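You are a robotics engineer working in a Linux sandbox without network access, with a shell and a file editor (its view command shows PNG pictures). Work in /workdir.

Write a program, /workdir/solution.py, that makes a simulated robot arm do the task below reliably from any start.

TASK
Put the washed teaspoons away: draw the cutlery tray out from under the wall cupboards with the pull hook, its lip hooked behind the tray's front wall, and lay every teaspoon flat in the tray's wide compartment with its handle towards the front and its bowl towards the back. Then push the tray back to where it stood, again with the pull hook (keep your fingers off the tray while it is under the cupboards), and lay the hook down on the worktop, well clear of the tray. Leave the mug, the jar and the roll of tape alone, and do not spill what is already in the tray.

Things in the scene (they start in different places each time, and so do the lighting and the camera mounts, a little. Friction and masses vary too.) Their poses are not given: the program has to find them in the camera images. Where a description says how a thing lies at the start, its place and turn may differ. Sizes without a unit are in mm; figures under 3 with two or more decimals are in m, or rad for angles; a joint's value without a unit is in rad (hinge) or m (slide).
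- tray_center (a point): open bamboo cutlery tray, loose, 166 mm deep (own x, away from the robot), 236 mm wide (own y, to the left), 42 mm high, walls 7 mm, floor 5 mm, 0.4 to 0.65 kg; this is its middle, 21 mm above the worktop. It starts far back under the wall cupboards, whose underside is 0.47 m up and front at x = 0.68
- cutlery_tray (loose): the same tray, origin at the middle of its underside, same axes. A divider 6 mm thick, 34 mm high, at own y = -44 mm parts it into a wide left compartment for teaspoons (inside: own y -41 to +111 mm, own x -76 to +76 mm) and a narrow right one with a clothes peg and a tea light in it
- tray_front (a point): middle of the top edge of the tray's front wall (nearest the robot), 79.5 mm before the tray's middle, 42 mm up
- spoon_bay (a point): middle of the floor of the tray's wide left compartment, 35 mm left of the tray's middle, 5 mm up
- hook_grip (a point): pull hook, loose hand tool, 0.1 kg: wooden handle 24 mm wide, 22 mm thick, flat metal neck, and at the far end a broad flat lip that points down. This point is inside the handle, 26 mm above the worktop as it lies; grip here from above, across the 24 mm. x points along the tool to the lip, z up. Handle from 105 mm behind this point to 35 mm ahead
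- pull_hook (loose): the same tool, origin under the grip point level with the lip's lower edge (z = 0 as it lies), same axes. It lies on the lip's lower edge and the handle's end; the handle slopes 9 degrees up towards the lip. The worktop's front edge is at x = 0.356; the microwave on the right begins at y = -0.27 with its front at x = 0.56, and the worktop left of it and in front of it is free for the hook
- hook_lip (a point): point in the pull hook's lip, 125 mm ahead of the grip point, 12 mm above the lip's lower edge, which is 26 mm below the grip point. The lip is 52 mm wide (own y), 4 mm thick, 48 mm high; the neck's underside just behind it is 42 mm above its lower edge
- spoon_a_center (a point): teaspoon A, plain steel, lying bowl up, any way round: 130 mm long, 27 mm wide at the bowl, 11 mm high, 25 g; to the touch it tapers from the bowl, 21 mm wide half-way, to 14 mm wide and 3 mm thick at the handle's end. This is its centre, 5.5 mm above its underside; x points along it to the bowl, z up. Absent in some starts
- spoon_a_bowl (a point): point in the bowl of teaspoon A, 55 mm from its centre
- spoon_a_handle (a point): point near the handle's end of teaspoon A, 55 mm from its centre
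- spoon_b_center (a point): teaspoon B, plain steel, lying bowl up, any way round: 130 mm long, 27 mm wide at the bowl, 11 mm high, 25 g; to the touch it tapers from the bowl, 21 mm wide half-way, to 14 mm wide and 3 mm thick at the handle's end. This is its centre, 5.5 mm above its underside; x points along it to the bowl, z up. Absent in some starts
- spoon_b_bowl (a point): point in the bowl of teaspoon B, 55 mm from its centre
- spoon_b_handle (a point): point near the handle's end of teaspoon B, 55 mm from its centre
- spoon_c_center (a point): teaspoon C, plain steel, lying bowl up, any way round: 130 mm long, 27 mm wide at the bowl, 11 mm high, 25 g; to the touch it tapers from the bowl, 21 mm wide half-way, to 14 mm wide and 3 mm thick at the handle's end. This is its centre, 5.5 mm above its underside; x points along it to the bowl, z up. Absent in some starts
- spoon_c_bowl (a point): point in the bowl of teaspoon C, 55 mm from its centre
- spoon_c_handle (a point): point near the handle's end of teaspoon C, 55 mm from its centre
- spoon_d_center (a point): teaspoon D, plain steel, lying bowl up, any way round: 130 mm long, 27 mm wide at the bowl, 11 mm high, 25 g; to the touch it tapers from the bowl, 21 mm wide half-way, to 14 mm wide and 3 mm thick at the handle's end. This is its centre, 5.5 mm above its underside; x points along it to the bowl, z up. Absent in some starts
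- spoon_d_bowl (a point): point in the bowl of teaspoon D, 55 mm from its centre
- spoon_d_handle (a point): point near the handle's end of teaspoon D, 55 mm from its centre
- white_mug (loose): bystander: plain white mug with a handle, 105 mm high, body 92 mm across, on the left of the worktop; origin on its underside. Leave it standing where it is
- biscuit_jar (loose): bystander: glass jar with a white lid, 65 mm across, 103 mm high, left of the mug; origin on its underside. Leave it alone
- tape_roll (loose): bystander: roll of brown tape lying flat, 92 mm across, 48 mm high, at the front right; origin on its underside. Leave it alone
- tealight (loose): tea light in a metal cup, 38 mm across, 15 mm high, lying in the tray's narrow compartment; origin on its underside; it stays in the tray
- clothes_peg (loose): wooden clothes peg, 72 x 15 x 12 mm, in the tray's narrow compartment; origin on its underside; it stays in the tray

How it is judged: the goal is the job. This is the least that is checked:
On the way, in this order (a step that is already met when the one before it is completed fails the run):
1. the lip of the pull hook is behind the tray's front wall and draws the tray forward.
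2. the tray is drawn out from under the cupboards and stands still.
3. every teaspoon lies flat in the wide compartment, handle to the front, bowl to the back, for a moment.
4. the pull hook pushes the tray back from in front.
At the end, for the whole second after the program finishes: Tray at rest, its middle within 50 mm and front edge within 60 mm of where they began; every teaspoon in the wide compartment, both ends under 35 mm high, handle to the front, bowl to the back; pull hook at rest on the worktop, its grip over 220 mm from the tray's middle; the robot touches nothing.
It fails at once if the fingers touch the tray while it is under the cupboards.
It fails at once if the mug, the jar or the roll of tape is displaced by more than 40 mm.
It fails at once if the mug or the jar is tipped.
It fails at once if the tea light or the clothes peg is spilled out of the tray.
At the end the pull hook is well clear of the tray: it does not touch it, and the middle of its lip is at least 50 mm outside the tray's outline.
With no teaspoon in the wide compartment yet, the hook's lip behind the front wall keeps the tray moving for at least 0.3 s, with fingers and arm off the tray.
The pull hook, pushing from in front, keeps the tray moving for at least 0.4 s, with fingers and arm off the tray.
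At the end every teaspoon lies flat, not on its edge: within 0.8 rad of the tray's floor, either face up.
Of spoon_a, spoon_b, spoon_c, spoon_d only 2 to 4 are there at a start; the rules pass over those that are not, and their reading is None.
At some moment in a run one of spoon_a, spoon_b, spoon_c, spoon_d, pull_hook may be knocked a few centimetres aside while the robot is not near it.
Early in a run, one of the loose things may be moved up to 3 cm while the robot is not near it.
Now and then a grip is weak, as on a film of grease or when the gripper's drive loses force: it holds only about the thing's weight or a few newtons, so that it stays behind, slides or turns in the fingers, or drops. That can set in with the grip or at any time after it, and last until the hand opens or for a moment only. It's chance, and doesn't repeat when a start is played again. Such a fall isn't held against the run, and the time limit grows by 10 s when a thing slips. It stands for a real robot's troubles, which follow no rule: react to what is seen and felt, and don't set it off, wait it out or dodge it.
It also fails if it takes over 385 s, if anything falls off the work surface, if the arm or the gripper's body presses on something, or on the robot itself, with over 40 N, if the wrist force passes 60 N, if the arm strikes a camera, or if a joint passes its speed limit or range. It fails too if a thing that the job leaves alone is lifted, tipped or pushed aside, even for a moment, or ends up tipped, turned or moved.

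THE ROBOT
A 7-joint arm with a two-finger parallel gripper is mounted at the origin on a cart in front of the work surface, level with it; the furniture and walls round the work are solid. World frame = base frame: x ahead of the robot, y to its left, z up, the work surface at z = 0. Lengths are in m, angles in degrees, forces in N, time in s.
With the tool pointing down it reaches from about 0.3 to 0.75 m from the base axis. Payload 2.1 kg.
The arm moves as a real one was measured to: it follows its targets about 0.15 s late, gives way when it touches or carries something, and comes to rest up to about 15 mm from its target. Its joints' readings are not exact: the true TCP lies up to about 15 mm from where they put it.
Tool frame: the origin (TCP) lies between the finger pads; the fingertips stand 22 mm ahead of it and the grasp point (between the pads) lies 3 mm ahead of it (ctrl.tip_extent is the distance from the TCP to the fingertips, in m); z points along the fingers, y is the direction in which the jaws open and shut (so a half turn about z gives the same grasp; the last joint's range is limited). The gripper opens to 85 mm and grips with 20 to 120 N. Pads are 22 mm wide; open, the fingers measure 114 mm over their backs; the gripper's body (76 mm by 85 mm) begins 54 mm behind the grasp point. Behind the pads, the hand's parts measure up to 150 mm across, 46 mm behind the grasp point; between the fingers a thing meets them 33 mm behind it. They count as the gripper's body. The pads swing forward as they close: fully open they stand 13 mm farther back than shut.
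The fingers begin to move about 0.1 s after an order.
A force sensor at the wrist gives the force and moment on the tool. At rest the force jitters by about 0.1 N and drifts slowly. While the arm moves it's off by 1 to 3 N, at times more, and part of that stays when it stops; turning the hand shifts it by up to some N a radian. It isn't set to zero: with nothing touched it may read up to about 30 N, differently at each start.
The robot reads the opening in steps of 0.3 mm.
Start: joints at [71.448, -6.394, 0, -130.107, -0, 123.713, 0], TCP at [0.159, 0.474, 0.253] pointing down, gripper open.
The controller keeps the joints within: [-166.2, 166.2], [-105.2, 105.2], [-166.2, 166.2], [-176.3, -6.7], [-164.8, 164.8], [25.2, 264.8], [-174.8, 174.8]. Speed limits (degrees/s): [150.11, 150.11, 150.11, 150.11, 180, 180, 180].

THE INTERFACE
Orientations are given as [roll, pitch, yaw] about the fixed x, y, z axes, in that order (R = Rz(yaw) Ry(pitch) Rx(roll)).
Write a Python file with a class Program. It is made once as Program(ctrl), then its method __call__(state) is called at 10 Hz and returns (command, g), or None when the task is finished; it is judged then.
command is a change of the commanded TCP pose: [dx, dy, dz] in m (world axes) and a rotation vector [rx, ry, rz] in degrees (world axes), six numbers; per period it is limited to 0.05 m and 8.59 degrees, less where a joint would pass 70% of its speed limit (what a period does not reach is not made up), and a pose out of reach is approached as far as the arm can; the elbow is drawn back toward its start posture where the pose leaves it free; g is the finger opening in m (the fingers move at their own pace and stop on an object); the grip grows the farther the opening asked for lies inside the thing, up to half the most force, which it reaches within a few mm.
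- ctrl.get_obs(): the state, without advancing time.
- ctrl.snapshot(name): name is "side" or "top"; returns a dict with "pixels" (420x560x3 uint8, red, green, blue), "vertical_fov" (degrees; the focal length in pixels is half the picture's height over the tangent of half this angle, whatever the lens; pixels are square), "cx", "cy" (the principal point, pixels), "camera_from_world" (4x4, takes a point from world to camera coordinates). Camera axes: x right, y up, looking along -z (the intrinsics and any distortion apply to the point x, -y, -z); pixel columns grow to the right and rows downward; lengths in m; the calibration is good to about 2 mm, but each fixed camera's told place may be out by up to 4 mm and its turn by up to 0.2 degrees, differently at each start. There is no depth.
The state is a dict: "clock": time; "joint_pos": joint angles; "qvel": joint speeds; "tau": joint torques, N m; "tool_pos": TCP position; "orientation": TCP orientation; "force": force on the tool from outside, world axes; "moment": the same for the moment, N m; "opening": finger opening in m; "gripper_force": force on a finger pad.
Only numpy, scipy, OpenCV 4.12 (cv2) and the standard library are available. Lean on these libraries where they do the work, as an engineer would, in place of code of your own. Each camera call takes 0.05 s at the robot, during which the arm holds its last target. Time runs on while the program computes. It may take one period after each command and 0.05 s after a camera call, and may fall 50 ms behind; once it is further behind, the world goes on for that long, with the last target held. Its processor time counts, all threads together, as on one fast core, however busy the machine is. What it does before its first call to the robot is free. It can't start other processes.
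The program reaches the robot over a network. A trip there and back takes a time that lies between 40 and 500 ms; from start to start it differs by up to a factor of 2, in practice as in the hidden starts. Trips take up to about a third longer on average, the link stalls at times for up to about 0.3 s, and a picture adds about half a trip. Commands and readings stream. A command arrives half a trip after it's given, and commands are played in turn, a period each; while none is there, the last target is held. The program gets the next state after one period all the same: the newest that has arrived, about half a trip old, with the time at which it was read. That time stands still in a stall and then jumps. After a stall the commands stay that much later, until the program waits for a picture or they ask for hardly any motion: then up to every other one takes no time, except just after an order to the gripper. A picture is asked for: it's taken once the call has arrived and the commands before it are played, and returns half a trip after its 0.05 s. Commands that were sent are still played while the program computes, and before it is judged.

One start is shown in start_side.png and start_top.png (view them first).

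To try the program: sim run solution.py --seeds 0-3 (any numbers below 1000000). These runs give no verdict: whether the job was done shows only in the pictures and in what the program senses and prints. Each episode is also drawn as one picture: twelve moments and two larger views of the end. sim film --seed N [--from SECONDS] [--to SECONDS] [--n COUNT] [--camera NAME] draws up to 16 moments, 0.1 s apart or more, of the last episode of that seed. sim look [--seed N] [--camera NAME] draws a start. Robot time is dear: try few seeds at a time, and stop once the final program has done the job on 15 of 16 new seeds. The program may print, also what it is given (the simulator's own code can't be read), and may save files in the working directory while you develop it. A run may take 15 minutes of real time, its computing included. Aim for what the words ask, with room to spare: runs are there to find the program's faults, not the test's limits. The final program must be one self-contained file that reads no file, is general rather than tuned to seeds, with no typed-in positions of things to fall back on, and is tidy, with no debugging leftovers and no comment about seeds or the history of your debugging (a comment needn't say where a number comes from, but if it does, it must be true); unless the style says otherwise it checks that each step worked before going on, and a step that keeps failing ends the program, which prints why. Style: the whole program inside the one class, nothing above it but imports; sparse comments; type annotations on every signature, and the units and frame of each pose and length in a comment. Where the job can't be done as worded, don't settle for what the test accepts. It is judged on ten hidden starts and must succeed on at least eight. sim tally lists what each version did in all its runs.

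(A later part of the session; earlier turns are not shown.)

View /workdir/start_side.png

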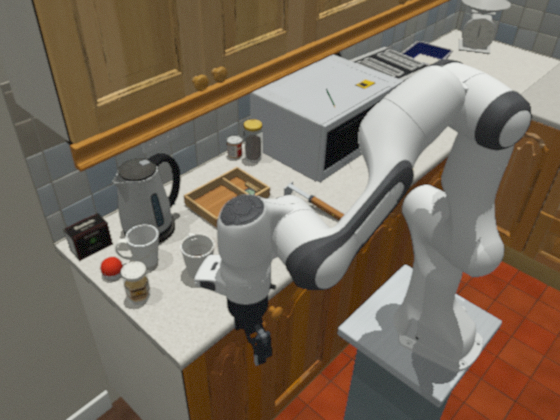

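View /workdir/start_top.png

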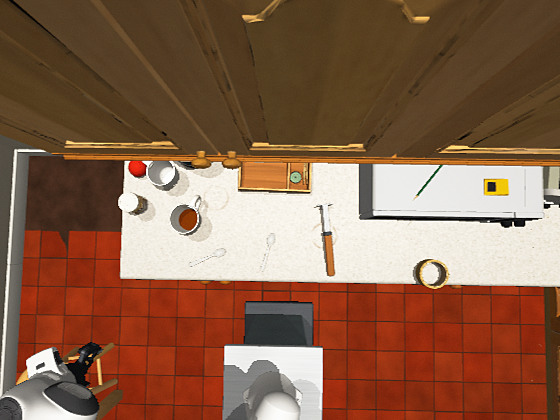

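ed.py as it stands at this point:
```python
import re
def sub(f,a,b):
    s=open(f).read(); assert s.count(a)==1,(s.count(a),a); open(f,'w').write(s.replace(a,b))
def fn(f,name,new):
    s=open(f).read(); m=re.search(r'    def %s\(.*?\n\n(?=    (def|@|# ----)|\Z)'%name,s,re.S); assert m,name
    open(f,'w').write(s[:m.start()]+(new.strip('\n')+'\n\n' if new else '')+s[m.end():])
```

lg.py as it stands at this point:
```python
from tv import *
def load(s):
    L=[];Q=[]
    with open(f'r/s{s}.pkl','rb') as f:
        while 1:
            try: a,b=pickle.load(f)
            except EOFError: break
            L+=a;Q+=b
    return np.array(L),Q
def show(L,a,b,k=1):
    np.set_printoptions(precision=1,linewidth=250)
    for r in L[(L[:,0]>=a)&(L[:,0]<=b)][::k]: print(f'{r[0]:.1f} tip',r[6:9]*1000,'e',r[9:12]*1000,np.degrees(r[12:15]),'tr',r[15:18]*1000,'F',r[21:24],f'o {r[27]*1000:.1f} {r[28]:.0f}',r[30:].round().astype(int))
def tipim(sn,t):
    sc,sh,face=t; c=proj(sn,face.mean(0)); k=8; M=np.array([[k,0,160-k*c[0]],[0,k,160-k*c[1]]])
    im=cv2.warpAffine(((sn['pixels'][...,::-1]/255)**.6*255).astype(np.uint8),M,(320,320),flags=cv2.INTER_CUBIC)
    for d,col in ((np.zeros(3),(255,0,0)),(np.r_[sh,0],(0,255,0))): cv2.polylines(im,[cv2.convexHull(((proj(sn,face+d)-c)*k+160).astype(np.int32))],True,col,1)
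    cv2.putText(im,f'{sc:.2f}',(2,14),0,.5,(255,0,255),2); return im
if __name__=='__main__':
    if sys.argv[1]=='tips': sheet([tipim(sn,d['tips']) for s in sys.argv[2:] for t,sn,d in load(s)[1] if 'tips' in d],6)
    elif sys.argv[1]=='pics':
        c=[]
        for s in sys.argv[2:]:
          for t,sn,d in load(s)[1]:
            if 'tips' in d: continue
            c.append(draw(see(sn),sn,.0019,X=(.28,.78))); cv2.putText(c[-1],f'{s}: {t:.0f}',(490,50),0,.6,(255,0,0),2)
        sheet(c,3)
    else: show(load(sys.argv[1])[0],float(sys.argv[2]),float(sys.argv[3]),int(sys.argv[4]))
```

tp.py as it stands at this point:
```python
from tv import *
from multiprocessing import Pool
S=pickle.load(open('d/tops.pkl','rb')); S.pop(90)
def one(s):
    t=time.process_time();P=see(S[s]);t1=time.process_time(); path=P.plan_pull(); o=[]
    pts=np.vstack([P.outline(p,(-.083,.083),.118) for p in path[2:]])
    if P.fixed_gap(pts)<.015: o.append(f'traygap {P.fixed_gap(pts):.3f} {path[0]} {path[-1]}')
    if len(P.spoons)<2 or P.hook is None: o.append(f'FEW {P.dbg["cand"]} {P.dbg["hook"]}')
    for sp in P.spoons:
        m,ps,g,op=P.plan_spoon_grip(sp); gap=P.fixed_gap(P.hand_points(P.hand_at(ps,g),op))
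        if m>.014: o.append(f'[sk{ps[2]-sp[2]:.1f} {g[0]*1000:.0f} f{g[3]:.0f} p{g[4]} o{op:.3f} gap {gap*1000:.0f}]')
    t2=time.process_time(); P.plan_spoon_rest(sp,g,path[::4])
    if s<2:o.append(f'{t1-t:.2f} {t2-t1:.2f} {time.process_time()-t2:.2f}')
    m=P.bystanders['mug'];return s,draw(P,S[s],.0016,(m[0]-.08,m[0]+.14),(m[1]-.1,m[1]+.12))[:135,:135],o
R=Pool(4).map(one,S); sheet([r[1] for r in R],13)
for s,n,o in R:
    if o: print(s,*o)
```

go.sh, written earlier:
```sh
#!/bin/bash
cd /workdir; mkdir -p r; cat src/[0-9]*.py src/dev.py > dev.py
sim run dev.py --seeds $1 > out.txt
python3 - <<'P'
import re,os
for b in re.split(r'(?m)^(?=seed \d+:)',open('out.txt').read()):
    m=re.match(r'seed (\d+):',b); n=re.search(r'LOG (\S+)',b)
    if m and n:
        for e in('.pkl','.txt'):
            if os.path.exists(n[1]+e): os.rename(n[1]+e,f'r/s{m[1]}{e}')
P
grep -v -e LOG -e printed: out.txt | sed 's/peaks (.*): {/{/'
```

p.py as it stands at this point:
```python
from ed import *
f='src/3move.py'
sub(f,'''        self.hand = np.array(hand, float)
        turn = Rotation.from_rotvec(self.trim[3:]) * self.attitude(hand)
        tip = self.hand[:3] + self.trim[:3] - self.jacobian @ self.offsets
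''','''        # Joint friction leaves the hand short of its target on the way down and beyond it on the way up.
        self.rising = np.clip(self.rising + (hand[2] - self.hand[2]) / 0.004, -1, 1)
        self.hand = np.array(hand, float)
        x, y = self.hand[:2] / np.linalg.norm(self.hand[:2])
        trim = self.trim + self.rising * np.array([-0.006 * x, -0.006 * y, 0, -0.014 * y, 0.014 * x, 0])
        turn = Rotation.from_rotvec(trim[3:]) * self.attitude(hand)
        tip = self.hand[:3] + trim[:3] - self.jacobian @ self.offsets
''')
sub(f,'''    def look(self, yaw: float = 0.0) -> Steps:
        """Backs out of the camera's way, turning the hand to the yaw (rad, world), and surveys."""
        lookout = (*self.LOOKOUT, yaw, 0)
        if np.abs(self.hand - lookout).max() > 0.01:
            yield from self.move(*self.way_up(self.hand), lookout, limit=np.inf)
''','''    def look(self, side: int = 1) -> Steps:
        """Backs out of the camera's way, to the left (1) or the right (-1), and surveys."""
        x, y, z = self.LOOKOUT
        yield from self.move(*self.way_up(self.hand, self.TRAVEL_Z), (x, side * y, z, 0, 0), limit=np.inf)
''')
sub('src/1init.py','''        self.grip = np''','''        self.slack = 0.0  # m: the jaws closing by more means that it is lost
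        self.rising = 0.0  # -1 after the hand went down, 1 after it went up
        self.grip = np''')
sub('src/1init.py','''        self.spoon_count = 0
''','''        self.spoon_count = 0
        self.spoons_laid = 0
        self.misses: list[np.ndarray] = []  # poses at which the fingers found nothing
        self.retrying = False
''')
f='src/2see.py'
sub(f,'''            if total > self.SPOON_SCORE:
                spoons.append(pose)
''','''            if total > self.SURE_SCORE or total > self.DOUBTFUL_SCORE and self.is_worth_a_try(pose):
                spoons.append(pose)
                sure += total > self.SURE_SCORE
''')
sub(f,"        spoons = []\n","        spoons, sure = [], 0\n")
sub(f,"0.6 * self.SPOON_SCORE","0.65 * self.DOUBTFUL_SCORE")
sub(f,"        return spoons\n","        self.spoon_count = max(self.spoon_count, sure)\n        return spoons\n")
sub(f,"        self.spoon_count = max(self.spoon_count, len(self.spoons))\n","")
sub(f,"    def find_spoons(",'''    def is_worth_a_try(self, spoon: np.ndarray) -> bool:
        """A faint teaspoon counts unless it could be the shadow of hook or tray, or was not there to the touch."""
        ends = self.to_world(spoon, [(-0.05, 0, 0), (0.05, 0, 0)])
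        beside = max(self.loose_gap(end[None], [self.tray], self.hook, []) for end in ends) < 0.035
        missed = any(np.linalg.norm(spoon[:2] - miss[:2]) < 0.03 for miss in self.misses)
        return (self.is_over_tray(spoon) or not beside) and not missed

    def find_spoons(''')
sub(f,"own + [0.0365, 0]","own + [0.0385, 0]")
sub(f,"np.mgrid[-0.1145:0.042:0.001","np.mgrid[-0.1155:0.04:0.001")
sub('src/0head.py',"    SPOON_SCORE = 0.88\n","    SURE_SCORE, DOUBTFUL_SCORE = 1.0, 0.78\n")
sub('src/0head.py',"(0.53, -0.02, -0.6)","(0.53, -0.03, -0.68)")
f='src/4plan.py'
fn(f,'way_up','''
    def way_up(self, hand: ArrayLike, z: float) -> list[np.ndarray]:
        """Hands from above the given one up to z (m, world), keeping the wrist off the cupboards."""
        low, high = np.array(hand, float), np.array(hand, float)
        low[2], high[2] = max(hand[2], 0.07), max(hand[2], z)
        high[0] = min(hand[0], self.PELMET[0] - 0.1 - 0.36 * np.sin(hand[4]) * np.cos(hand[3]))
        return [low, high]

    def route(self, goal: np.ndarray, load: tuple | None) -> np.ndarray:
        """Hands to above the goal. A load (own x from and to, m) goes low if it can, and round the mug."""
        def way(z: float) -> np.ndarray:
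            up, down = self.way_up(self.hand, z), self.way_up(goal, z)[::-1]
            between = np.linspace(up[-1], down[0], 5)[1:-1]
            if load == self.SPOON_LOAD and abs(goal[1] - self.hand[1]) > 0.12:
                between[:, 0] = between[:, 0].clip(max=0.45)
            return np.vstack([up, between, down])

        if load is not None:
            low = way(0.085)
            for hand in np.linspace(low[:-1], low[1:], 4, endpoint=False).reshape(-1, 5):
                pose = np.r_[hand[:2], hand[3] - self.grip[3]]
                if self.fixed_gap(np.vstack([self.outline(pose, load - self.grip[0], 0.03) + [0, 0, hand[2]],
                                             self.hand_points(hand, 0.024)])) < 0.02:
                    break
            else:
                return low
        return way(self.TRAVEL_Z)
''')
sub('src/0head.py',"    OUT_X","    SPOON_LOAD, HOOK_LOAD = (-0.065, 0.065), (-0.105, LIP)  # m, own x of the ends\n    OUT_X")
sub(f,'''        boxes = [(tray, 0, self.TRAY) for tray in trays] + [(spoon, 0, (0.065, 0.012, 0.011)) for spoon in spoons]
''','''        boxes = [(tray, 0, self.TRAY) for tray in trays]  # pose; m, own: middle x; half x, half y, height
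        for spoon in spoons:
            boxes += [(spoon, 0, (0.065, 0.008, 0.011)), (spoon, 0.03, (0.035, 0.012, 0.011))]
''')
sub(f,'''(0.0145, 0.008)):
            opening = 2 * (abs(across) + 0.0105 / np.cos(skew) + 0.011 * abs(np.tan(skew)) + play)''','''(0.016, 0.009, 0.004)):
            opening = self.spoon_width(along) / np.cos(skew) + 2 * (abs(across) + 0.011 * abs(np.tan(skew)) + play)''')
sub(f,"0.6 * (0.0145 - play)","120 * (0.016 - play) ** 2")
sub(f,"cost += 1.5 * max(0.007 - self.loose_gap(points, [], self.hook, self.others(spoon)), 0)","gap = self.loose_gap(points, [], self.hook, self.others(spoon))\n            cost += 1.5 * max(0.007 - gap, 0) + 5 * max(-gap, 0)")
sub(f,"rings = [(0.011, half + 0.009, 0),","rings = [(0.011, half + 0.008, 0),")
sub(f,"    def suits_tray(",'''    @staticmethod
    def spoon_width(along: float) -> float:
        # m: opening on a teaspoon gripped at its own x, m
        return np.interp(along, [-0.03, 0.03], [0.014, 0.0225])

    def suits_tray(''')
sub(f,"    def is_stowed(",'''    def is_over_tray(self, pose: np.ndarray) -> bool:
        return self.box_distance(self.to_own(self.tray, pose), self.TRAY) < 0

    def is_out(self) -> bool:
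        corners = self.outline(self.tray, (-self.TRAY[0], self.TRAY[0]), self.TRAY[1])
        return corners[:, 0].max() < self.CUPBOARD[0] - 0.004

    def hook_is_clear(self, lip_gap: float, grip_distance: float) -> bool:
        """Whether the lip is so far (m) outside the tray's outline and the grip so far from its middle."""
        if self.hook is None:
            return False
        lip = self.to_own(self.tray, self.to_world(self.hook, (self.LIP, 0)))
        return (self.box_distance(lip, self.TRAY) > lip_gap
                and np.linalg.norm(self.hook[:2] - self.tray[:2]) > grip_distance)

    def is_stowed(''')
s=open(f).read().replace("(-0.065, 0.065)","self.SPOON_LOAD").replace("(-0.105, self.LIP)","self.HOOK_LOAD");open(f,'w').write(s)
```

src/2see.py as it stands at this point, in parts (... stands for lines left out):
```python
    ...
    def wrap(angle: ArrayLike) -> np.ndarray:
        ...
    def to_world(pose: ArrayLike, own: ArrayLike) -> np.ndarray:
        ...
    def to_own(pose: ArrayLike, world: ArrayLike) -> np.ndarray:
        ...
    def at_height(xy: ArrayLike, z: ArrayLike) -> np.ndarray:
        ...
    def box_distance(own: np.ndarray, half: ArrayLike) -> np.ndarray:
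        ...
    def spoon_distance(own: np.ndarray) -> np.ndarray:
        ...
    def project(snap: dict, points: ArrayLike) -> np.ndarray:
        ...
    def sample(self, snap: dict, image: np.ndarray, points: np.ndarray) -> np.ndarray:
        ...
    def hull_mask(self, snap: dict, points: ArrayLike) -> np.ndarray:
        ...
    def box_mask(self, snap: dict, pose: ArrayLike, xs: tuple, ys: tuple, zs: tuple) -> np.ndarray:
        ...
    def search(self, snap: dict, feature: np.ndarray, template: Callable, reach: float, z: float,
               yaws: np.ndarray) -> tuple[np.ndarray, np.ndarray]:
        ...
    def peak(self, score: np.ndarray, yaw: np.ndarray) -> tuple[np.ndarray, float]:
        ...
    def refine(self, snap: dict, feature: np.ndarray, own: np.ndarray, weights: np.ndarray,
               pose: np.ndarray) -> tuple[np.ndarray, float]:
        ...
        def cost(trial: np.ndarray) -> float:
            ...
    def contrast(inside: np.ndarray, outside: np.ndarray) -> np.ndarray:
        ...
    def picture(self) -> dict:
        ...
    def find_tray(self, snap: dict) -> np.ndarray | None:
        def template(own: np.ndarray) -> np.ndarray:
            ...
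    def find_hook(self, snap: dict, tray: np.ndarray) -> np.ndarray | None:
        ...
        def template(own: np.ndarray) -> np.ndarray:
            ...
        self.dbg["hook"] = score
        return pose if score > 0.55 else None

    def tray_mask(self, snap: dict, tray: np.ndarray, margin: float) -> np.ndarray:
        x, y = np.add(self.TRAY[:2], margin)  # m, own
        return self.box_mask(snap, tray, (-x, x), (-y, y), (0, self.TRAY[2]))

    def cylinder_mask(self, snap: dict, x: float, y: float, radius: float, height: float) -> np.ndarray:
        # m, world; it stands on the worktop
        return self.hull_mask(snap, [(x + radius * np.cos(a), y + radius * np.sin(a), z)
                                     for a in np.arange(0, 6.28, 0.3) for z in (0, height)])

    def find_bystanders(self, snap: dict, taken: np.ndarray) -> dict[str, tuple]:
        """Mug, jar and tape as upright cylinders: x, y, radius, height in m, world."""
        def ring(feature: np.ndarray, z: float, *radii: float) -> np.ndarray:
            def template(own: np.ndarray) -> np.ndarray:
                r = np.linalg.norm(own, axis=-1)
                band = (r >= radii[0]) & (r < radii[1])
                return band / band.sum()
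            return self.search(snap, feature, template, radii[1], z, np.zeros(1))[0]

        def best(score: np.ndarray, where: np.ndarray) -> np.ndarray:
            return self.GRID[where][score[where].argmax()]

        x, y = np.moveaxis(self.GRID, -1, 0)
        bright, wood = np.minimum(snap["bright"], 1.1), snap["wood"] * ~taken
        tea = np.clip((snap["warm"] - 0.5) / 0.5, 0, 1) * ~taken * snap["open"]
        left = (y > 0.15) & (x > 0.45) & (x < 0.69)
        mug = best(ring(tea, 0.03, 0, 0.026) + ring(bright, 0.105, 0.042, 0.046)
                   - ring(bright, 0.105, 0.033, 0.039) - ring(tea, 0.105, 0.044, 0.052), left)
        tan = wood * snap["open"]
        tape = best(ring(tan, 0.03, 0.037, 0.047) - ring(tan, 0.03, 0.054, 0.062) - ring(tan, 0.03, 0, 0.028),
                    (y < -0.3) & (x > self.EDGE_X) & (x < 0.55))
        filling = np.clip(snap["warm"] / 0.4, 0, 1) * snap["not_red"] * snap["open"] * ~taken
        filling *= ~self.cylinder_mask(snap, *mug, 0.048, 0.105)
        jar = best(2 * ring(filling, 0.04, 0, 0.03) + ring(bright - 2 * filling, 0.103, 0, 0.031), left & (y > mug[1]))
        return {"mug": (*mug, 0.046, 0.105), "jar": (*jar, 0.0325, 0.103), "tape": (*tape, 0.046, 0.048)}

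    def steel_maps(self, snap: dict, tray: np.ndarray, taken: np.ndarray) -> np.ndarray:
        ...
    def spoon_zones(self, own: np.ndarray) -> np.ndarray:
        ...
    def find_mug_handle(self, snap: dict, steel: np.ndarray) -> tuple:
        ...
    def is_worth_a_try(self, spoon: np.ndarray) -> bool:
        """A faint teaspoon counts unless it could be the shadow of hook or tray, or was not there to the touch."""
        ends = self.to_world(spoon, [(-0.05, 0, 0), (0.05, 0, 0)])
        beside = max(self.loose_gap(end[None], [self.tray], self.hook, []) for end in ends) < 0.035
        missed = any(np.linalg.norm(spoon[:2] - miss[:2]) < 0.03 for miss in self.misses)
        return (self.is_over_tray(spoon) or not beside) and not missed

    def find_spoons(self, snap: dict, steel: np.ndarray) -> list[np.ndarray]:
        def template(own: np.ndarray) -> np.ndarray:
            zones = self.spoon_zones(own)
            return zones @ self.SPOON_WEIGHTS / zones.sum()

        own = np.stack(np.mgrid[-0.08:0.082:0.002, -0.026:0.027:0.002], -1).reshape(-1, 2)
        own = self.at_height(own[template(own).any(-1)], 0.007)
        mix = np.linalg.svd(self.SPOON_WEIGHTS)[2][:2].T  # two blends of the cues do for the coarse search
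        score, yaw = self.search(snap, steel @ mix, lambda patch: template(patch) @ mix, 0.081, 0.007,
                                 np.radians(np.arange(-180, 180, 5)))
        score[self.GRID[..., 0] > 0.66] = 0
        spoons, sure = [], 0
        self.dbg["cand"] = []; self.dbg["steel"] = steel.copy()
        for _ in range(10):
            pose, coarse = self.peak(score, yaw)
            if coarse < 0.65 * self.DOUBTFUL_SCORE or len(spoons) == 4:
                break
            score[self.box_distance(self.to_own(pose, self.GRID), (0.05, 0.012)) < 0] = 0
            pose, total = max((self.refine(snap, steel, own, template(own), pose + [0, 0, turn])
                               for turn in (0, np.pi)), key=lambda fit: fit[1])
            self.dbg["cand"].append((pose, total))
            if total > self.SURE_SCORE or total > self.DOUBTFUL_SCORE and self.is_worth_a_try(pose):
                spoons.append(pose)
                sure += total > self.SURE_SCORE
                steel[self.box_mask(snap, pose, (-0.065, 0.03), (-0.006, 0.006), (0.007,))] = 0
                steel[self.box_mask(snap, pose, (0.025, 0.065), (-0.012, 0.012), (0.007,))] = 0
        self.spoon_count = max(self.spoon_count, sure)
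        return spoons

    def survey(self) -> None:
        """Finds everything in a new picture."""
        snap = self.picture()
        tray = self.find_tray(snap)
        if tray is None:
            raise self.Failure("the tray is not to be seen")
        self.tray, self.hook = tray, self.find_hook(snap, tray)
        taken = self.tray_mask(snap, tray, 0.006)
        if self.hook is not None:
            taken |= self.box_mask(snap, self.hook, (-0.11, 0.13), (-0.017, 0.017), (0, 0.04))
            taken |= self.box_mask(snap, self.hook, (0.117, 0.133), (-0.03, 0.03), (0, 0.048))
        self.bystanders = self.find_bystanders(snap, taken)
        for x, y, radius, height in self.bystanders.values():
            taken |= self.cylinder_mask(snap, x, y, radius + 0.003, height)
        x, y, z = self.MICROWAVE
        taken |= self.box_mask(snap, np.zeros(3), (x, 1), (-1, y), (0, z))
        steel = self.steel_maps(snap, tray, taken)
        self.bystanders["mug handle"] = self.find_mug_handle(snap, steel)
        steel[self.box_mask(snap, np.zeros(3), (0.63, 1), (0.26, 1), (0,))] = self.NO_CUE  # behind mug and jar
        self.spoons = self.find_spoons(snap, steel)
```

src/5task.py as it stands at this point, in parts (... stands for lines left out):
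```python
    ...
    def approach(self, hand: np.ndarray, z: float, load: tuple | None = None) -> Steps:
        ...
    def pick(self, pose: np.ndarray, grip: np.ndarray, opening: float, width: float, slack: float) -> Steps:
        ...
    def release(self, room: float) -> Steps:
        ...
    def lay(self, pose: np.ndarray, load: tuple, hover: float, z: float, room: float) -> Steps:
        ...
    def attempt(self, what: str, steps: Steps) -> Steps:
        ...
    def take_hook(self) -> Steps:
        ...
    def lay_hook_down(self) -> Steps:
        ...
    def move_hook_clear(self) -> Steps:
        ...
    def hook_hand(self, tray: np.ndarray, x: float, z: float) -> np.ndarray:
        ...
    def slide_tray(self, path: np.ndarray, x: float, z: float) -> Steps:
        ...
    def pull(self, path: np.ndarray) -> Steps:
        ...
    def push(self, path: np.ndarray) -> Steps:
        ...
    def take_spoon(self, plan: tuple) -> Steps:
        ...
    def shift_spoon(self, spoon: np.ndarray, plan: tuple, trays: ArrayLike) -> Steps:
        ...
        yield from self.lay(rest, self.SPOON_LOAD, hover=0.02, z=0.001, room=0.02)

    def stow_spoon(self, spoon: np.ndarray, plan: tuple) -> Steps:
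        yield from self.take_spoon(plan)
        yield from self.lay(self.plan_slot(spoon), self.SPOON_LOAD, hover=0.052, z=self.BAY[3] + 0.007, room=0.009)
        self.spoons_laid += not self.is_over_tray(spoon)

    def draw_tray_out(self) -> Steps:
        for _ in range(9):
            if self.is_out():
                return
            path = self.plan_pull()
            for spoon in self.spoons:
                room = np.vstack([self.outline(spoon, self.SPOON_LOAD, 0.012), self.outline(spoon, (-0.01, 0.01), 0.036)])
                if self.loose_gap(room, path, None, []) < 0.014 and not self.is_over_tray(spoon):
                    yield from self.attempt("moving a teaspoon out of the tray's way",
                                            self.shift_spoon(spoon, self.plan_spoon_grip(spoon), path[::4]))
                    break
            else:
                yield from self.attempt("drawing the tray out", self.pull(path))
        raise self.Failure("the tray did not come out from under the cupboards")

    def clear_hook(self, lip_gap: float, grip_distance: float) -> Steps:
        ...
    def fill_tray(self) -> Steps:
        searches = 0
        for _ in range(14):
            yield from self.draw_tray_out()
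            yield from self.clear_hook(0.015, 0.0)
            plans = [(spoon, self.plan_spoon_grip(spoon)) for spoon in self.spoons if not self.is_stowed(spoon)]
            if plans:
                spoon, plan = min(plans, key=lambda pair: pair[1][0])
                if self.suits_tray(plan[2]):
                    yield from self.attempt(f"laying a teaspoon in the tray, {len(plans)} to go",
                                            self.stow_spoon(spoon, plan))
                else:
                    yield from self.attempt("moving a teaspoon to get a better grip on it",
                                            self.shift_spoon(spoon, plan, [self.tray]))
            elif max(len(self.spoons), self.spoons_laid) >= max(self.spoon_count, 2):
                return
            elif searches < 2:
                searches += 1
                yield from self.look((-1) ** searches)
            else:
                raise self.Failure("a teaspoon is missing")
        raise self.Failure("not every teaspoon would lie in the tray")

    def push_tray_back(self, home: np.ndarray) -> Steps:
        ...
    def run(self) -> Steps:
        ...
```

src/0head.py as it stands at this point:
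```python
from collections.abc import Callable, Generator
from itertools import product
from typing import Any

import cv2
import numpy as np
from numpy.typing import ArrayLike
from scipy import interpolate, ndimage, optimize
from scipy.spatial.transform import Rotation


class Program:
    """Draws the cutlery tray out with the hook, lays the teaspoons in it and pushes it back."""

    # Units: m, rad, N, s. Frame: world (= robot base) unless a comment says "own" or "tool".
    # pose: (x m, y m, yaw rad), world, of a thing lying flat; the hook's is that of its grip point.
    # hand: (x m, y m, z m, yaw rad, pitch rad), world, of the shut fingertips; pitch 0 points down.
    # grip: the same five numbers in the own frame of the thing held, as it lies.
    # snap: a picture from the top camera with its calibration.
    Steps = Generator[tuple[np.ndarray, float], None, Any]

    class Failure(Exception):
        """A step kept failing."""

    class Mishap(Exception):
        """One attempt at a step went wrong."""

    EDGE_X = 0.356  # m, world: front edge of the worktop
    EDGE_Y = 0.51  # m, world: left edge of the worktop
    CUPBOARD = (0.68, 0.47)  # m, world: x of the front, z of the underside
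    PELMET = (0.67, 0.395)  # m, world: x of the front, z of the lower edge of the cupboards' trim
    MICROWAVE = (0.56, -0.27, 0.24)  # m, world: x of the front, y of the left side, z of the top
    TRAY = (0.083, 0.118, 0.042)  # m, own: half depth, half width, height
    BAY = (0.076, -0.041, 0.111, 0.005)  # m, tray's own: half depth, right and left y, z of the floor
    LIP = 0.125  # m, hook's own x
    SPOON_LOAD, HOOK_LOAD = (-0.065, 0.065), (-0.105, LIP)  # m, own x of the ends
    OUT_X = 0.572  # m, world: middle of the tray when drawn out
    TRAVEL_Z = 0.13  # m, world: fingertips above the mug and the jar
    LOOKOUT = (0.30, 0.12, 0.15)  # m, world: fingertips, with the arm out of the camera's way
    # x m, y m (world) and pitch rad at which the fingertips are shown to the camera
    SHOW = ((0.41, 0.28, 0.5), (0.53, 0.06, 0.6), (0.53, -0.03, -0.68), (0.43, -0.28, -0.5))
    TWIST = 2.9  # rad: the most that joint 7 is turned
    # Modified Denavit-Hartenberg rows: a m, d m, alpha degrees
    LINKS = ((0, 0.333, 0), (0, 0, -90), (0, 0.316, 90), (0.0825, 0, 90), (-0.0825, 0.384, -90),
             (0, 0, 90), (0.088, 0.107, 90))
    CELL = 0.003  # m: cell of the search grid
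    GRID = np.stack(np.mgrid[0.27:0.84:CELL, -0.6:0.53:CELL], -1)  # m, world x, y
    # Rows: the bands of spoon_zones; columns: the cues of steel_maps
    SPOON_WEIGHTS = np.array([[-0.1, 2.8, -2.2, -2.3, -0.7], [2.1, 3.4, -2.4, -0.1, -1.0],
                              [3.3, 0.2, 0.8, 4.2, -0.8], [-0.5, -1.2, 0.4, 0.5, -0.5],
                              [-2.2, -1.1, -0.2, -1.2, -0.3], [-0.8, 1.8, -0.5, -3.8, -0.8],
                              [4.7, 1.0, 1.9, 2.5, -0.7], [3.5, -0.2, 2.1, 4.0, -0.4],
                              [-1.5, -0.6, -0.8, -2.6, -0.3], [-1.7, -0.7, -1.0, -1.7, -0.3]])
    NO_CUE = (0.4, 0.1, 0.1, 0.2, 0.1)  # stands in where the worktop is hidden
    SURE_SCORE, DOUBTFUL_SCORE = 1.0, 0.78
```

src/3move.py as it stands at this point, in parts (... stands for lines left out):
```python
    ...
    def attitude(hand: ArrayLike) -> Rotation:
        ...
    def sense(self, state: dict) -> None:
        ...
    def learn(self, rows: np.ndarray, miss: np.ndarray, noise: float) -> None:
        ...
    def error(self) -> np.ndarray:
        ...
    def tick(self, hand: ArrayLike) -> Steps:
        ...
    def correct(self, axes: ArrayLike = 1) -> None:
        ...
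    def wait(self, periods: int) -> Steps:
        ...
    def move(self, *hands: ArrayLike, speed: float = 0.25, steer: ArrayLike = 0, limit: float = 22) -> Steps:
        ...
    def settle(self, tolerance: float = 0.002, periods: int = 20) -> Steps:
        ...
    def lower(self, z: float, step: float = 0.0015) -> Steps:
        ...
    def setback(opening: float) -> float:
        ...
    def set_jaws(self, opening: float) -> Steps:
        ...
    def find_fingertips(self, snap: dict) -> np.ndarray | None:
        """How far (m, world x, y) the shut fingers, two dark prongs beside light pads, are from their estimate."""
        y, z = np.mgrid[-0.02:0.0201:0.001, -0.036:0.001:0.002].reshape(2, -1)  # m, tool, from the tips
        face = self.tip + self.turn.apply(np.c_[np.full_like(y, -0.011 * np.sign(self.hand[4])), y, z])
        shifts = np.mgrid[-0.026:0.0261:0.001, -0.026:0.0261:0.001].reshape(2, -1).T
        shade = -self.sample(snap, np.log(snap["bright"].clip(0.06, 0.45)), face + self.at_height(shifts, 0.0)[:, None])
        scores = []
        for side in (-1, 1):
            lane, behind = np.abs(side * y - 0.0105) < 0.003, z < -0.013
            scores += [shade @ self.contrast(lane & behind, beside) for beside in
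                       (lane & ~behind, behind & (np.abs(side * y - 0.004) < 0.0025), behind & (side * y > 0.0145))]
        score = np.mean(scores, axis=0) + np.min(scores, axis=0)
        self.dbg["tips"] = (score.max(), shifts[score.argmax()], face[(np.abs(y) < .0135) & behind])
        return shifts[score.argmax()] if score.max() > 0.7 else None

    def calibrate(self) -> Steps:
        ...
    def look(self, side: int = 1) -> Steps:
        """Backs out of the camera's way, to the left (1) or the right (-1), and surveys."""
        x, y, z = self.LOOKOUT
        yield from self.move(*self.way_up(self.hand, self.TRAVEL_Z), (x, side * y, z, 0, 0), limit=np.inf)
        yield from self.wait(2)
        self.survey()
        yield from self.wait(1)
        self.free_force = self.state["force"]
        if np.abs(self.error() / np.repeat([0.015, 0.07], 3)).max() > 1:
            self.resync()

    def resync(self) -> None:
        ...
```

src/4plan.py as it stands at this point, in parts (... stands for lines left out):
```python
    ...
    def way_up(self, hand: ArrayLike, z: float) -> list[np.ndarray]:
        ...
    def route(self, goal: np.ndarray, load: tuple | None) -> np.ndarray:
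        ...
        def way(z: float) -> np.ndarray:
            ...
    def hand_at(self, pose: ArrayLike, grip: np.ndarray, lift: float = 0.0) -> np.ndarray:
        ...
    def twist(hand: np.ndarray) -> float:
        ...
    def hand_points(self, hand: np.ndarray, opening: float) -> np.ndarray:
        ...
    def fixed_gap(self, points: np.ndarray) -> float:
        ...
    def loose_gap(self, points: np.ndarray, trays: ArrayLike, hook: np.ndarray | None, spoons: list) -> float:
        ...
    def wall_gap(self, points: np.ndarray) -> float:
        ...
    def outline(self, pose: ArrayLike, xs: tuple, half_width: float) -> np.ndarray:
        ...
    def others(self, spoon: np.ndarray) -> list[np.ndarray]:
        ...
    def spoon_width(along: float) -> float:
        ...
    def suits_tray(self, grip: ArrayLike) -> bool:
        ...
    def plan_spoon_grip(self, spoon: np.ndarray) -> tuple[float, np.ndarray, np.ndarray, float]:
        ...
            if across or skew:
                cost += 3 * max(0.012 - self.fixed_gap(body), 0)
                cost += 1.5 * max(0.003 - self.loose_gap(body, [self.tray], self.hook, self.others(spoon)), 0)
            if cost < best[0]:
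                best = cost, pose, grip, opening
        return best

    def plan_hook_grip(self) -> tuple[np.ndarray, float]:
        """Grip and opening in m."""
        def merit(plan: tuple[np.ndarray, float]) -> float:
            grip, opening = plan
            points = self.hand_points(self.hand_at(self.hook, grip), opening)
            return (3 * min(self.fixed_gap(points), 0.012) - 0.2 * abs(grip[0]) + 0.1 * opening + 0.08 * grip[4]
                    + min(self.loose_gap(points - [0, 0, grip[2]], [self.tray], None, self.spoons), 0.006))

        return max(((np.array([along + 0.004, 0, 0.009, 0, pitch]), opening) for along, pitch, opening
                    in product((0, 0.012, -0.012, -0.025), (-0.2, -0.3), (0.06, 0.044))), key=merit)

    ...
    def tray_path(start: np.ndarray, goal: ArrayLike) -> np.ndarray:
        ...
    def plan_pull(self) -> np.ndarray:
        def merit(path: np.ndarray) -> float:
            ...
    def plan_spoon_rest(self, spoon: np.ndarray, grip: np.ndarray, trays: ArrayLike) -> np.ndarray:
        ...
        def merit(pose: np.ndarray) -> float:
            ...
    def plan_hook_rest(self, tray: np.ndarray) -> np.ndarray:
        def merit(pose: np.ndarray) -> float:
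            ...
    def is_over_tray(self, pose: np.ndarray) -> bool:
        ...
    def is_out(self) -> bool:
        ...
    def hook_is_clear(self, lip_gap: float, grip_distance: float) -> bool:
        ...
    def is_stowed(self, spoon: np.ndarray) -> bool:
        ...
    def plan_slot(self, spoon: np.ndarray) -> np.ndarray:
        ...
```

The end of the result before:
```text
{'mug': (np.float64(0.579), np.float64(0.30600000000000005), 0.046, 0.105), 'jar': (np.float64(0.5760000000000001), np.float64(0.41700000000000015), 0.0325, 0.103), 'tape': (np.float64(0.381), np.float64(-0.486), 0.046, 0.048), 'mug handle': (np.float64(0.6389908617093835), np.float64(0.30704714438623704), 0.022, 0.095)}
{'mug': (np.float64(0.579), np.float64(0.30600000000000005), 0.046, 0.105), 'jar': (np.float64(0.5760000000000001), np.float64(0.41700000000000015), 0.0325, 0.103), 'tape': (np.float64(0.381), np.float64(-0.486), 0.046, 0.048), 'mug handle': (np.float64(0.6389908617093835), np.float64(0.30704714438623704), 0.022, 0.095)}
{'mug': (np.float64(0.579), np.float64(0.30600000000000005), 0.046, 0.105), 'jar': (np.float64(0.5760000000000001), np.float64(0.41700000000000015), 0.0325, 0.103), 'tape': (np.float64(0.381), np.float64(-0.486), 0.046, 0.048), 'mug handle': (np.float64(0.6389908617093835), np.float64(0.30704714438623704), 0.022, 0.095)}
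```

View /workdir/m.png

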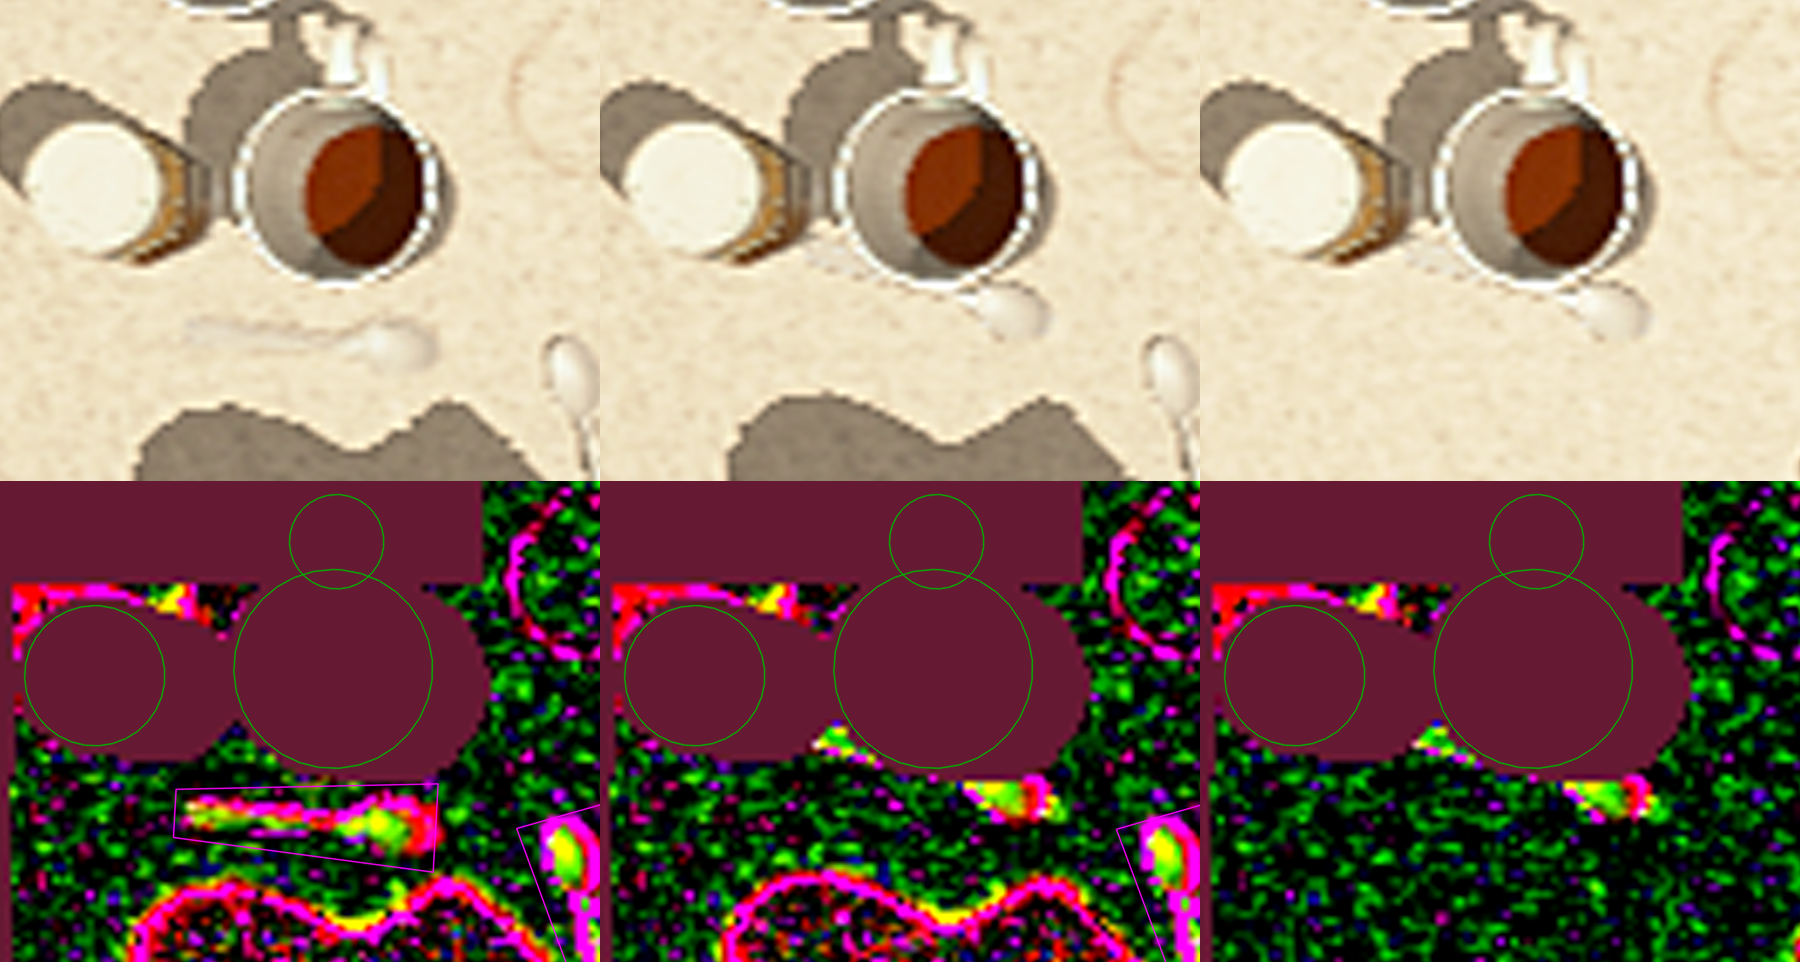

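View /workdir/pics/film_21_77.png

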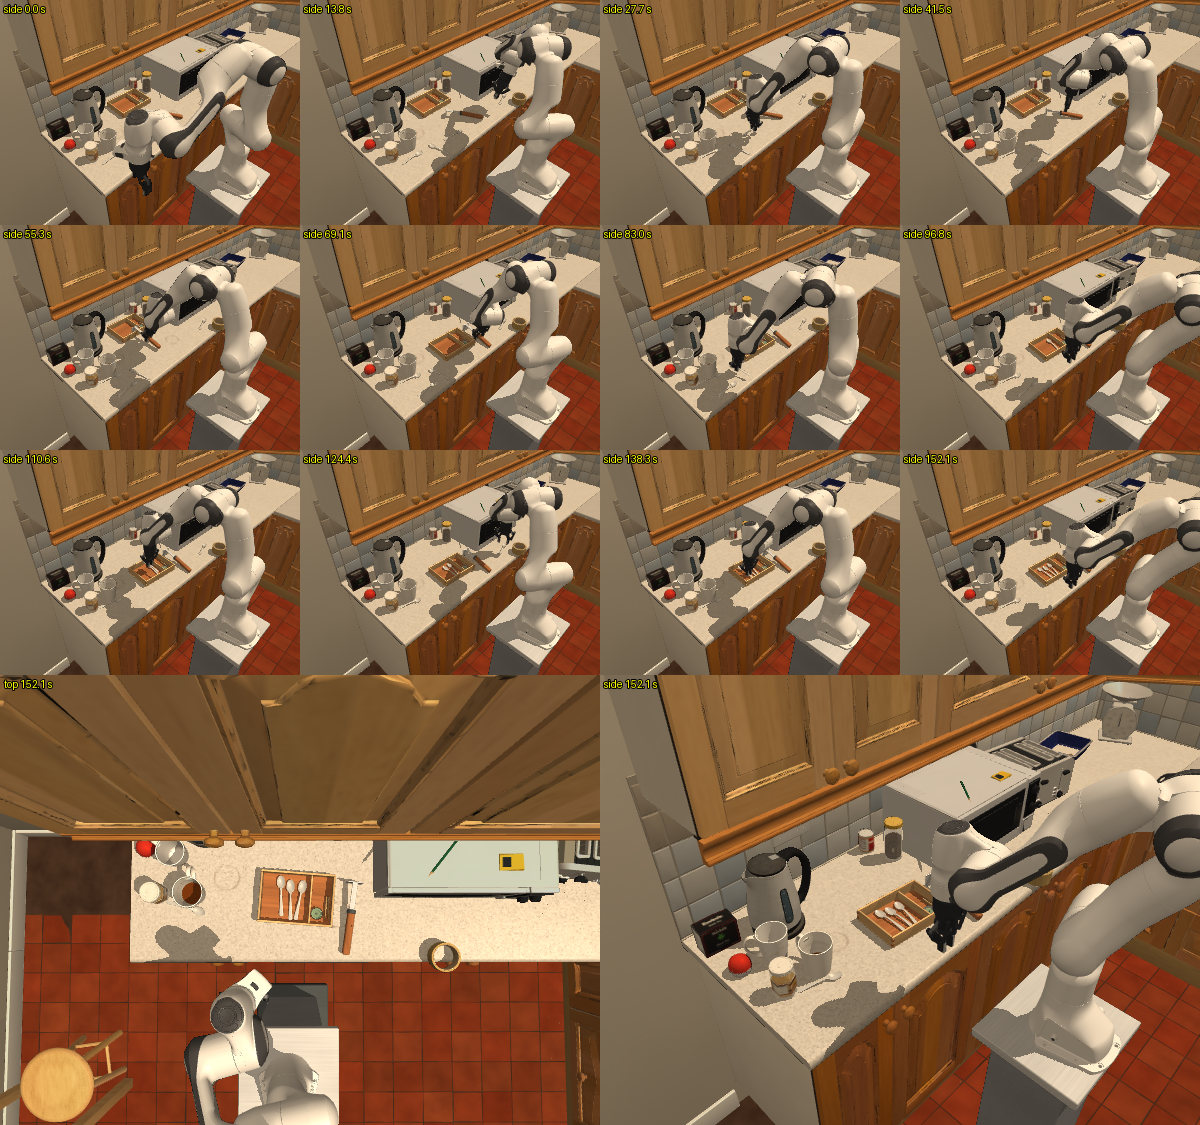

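```bash
cd /workdir; cat > p.py <<'E'
from ed import *
f='src/2see.py'
fn(f,'cylinder_mask','''
    def bystander_mask(self, snap: dict, x: float, y: float, radius: float, height: float, taper: float) -> np.ndarray:
        # m, world; its radius on the worktop is less by the taper
        return self.hull_mask(snap, [(x + r * np.cos(a), y + r * np.sin(a), z) for a in np.arange(0, 6.28, 0.3)
                                     for r, z in ((radius - taper, 0), (radius + 0.001, height))])
''')
sub(f,"self.cylinder_mask(snap, *mug, 0.048, 0.105)","self.bystander_mask(snap, *mug, 0.047, 0.105, 0)")
sub(f,'''        for x, y, radius, height in self.bystanders.values():
            taken |= self.cylinder_mask(snap, x, y, radius + 0.003, height)''','''        for name, cylinder in self.bystanders.items():
            taken |= self.bystander_mask(snap, *cylinder, 0.008 if name == "mug" else 0)''')
sub(f,"coarse < 0.65 * self.DOUBTFUL_SCORE or","coarse < 0.65 * doubtful or")
sub(f,"            pose, coarse = self.peak(score, yaw)\n","            doubtful = self.LOST_SCORE if len(spoons) < missing_below else self.DOUBTFUL_SCORE\n            pose, coarse = self.peak(score, yaw)\n")
sub(f,"total > self.DOUBTFUL_SCORE and","total > doubtful and")
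sub(f,"def find_spoons(self, snap: dict, steel: np.ndarray) -> list[np.ndarray]:\n",'def find_spoons(self, snap: dict, steel: np.ndarray, expected: int) -> list[np.ndarray]:\n        """Poses; half-hidden teaspoons count as long as there are fewer than expected."""\n')
sub(f,"missing_below","expected")
sub(f,"self.find_spoons(snap, steel)","self.find_spoons(snap, steel, expected_spoons)")
sub(f,"def survey(self)","def survey(self, expected_spoons: int = 0)")
sub(f,"for _ in range(10):\n            doubt","for _ in range(14):\n            doubt")
sub('src/0head.py',"SURE_SCORE, DOUBTFUL_SCORE = 1.0, 0.78","SURE_SCORE, DOUBTFUL_SCORE, LOST_SCORE = 1.0, 0.78, 0.5")
sub('src/0head.py',"OUT_X = 0.572","OUT_X = 0.577")
f='src/3move.py'
sub(f,"side: int = 1)","side: int = 1, expected_spoons: int = 0)")
sub(f,"self.survey()","self.survey(expected_spoons)")
sub(f,'''        shade = -self.sample(snap, np.log(snap["bright"].clip(0.06, 0.45)), face + self.at_height(shifts, 0.0)[:, None])
''','''        seen = self.sample(snap, snap["bright"], face + self.at_height(shifts, 0.0)[:, None])
        shade = -np.log(np.clip(seen - np.percentile(seen[::20], 5), 0, 0.35) + 0.08)
''')
f='src/4plan.py'
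sub(f,"    def plan_hook_grip(",'''    def plan_drag(self, spoon: np.ndarray) -> tuple[np.ndarray, np.ndarray]:
        """The hand that presses shut fingertips on a hemmed-in teaspoon, and a shift (m, world) into the open."""
        def room(points: np.ndarray, enough: float) -> float:
            return (2 * min(self.fixed_gap(points), enough)
                    + min(self.loose_gap(points, [self.tray], self.hook, self.others(spoon)), enough))

        hands = [self.hand_at(spoon, np.array([along, 0, 0.008, yaw, pitch])) for along, yaw, pitch
                 in product((0.04, 0.052, 0, -0.05), np.radians(np.arange(0, 360, 20)), (0, -0.3, 0.3))]
        hand = max((hand for hand in hands if abs(self.twist(hand)) < 2),
                   key=lambda hand: room(self.hand_points(hand, 0), 0.018) - 0.02 * abs(hand[4]))
        body = self.outline(spoon, self.SPOON_LOAD, 0.012)

        def merit(shift: np.ndarray) -> float:
            x, y, _ = (body + shift).T
            return (room(body + shift, 0.06) + room(body + shift / 3, 0.06)
                    + 5 * min(x.min() - self.EDGE_X, self.EDGE_Y - y.max(), 0.03))

        return hand, max((0.07 * np.array([np.cos(a), np.sin(a), 0]) for a in np.arange(0, 6.28, 0.26)), key=merit)

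    def plan_hook_grip(''')
f='src/5task.py'
sub(f,"    def draw_tray_out(",'''    def drag_spoon(self, spoon: np.ndarray) -> Steps:
        hand, shift = self.plan_drag(spoon)
        self.jaws = 0.0
        self.misses.append(spoon)
        yield from self.approach(hand, 0.03)
        yield from self.lower(-0.01)
        for _ in range(35):
            lift = np.clip(0.00012 * (self.state["force"][2] - self.free_force[2] - 5), -0.001, 0.001)
            yield from self.tick(self.hand + [*shift[:2] / 35, lift, 0, 0])
        yield from self.move(self.way_up(self.hand, 0)[0], speed=0.1, limit=np.inf)

    def handle_spoon(self, spoon: np.ndarray, plan: tuple, trays: ArrayLike) -> Steps:
        """One attempt to get a teaspoon nearer to its place, keeping it clear of these poses of the tray."""
        cost, _, grip, _ = plan
        if cost > 0.055 and not self.is_over_tray(spoon):
            yield from self.attempt("sliding a teaspoon into the open", self.drag_spoon(spoon))
        elif self.is_out() and self.suits_tray(grip):
            yield from self.attempt("laying a teaspoon in the tray", self.stow_spoon(spoon, plan))
        else:
            yield from self.attempt("moving a teaspoon on the worktop", self.shift_spoon(spoon, plan, trays))

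    def draw_tray_out(''')
sub(f,'''self.attempt("moving a teaspoon out of the tray's way",
                                            self.shift_spoon(spoon, self.plan_spoon_grip(spoon), path[::4]))''','''self.handle_spoon(spoon, self.plan_spoon_grip(spoon), path[::4])''')
s=open(f).read();a=s.index("                spoon, plan = min(");b=s.index("            elif max(len")
open(f,'w').write(s[:a]+"                yield from self.handle_spoon(*min(plans, key=lambda pair: pair[1][0]), [self.tray])\n"+s[b:])
sub(f,"self.look((-1) ** searches)","self.look((-1) ** searches, max(self.spoon_count, 2))")
sub(f,"searches < 2","searches < 4")
sub('tp.py',"f'[sk","f'[c{m:.3f} sk");sub('tp.py',"m>.014","m>.035")
E
python3 p.py
cat >> src/dev.py <<'E'
    #FAULT
E
cat > src/fault.py <<'E'
Logged = Program
class Program(Logged):
    n=0; done=set(); drop=None
    def mode(s):
        if not hasattr(s,'m'): s.m=int(float(s.name[2:])*1e4)%2
        return s.m
    def once(s,k):
        if k in s.done: return False
        s.done.add(k); s.say('INJECT '+k); return True
    def plan_slot(s,sp):
        p=super().plan_slot(sp); s.n+=1
        if s.n==2 and s.mode()==0 and s.once('rim'): p[0]+=.024
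        if s.n==2 and s.mode()==1 and s.once('rimfront'): p[0]-=.024
        if s.n==1 and s.once('spoondrop'): s.drop=14+10*s.mode()
        return p
    def slide_tray(s,path,x,z):
        if s.mode()==0 and s.once('pulldrop'): s.drop=20
        if s.mode()==1 and path[-1,0]>path[0,0] and s.once('pushdrop'): s.drop=15
        yield from super().slide_tray(path,x,z)
    def tick(s,h):
        if s.drop is not None:
            s.drop-=1
            if s.drop==0: s.jaws=.03
            if s.drop==-4: s.jaws=0.; s.drop=None
        yield from super().tick(h)
E
sed -i 's#src/dev.py > dev.py#src/dev.py $2 > dev.py#' go.sh
python3 -c "
from lg import *
sn=[q for q in load(77)[1] if 'survey' in q[2]][-1][1]
P=see(sn);P.survey(4);print(P.dbg['cand']);sp=P.spoons[-1];print(P.plan_spoon_grip(sp));h,s=P.plan_drag(sp);print(h,s,P.fixed_gap(P.hand_points(h,0)))"; OMP_NUM_THREADS=1 python3 tp.py
```

```text
[(array([0.57, 0.03, 0.02]), np.float64(1.2914786230113804)), (array([ 0.56, -0.03, -0.2 ]), np.float64(1.260915909747802)), (array([ 0.56, -0.  , -0.01]), np.float64(1.2999568180958851)), (array([ 0.57, -0.16, -0.09]), np.float64(0.8768265964312265)), (array([ 0.54,  0.34, -1.87]), np.float64(0.95101288207456))]
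(np.float64(0.12167818100216307), array([ 0.54,  0.34, -1.87]), array([-0.03,  0.  ,  0.  ,  0.  , -0.2 ]), np.float64(0.04670833333333334))
[ 0.52  0.29  0.01  0.58 -0.3 ] [-0.07 -0.02  0.  ] -0.0003704439465204157
0 1.32 0.08 0.11
1 0.99 0.12 0.15
3 [c0.036 sk0.3 -25 f0 p0.0 o0.054 gap 22]
11 [c0.035 sk0.3 15 f0 p0.0 o0.084 gap 18]
12 [c0.051 sk-0.6 5 f0 p0.0 o0.080 gap 14]
16 [c0.057 sk0.3 -35 f0 p-0.2 o0.077 gap 14]
19 [c0.051 sk0.0 5 f0 p0.2 o0.085 gap 15]
29 [c0.048 sk0.3 -35 f0 p-0.2 o0.053 gap 19]
33 [c0.041 sk-0.3 -35 f0 p0.0 o0.077 gap 17]
36 [c0.069 sk0.0 5 f0 p0.0 o0.085 gap 6]
42 [c0.047 sk0.6 15 f0 p0.2 o0.072 gap 16]
43 [c0.042 sk-0.3 -35 f0 p0.0 o0.077 gap 16]
50 [c0.040 sk0.0 28 f0 p0.2 o0.054 gap 16]
52 [c0.048 sk0.0 28 f0 p0.2 o0.054 gap 13]
53 [c0.037 sk0.0 28 f3 p0.0 o0.078 gap 15]
59 [c0.040 sk0.0 28 f0 p0.2 o0.054 gap 18]
60 [c0.036 sk0.6 15 f0 p0.0 o0.072 gap 22]
61 [c0.051 sk0.0 28 f0 p0.2 o0.078 gap 18]
65 [c0.037 sk0.0 -35 f0 p0.0 o0.070 gap 16]
70 [c0.036 sk0.3 -25 f0 p0.0 o0.054 gap 20]
75 [c0.039 sk-0.3 -25 f0 p0.0 o0.078 gap 18]
76 [c0.054 sk0.0 -35 f0 p0.0 o0.080 gap 13]
77 [c0.085 sk0.0 -25 f0 p0.0 o0.081 gap 2]
83 [c0.054 sk-0.3 28 f0 p0.2 o0.072 gap 23]
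88 [c0.035 sk0.0 -25 f0 p0.0 o0.071 gap 16]
89 [c0.052 sk-0.3 28 f0 p0.0 o0.062 gap 11]
93 [c0.036 sk0.3 -25 f0 p0.0 o0.054 gap 21] [c0.037 sk0.3 -35 f0 p0.0 o0.053 gap 17]
94 [c0.050 sk0.6 -15 f0 p0.0 o0.077 gap 17]
98 traygap -0.012 [ 0.79  0.01 -0.05] [ 0.56 -0.03  0.2 ] [c0.037 sk-0.3 -35 f0 p0.0 o0.053 gap 20] [c0.048 sk-0.3 28 f3 p-0.2 o0.062 gap 21]
100 [c0.037 sk0.0 -35 f0 p0.0 o0.070 gap 17]
113 [c0.035 sk0.3 15 f0 p0.0 o0.084 gap 20]
114 [c0.065 sk0.0 -35 f3 p0.2 o0.080 gap 13]
```

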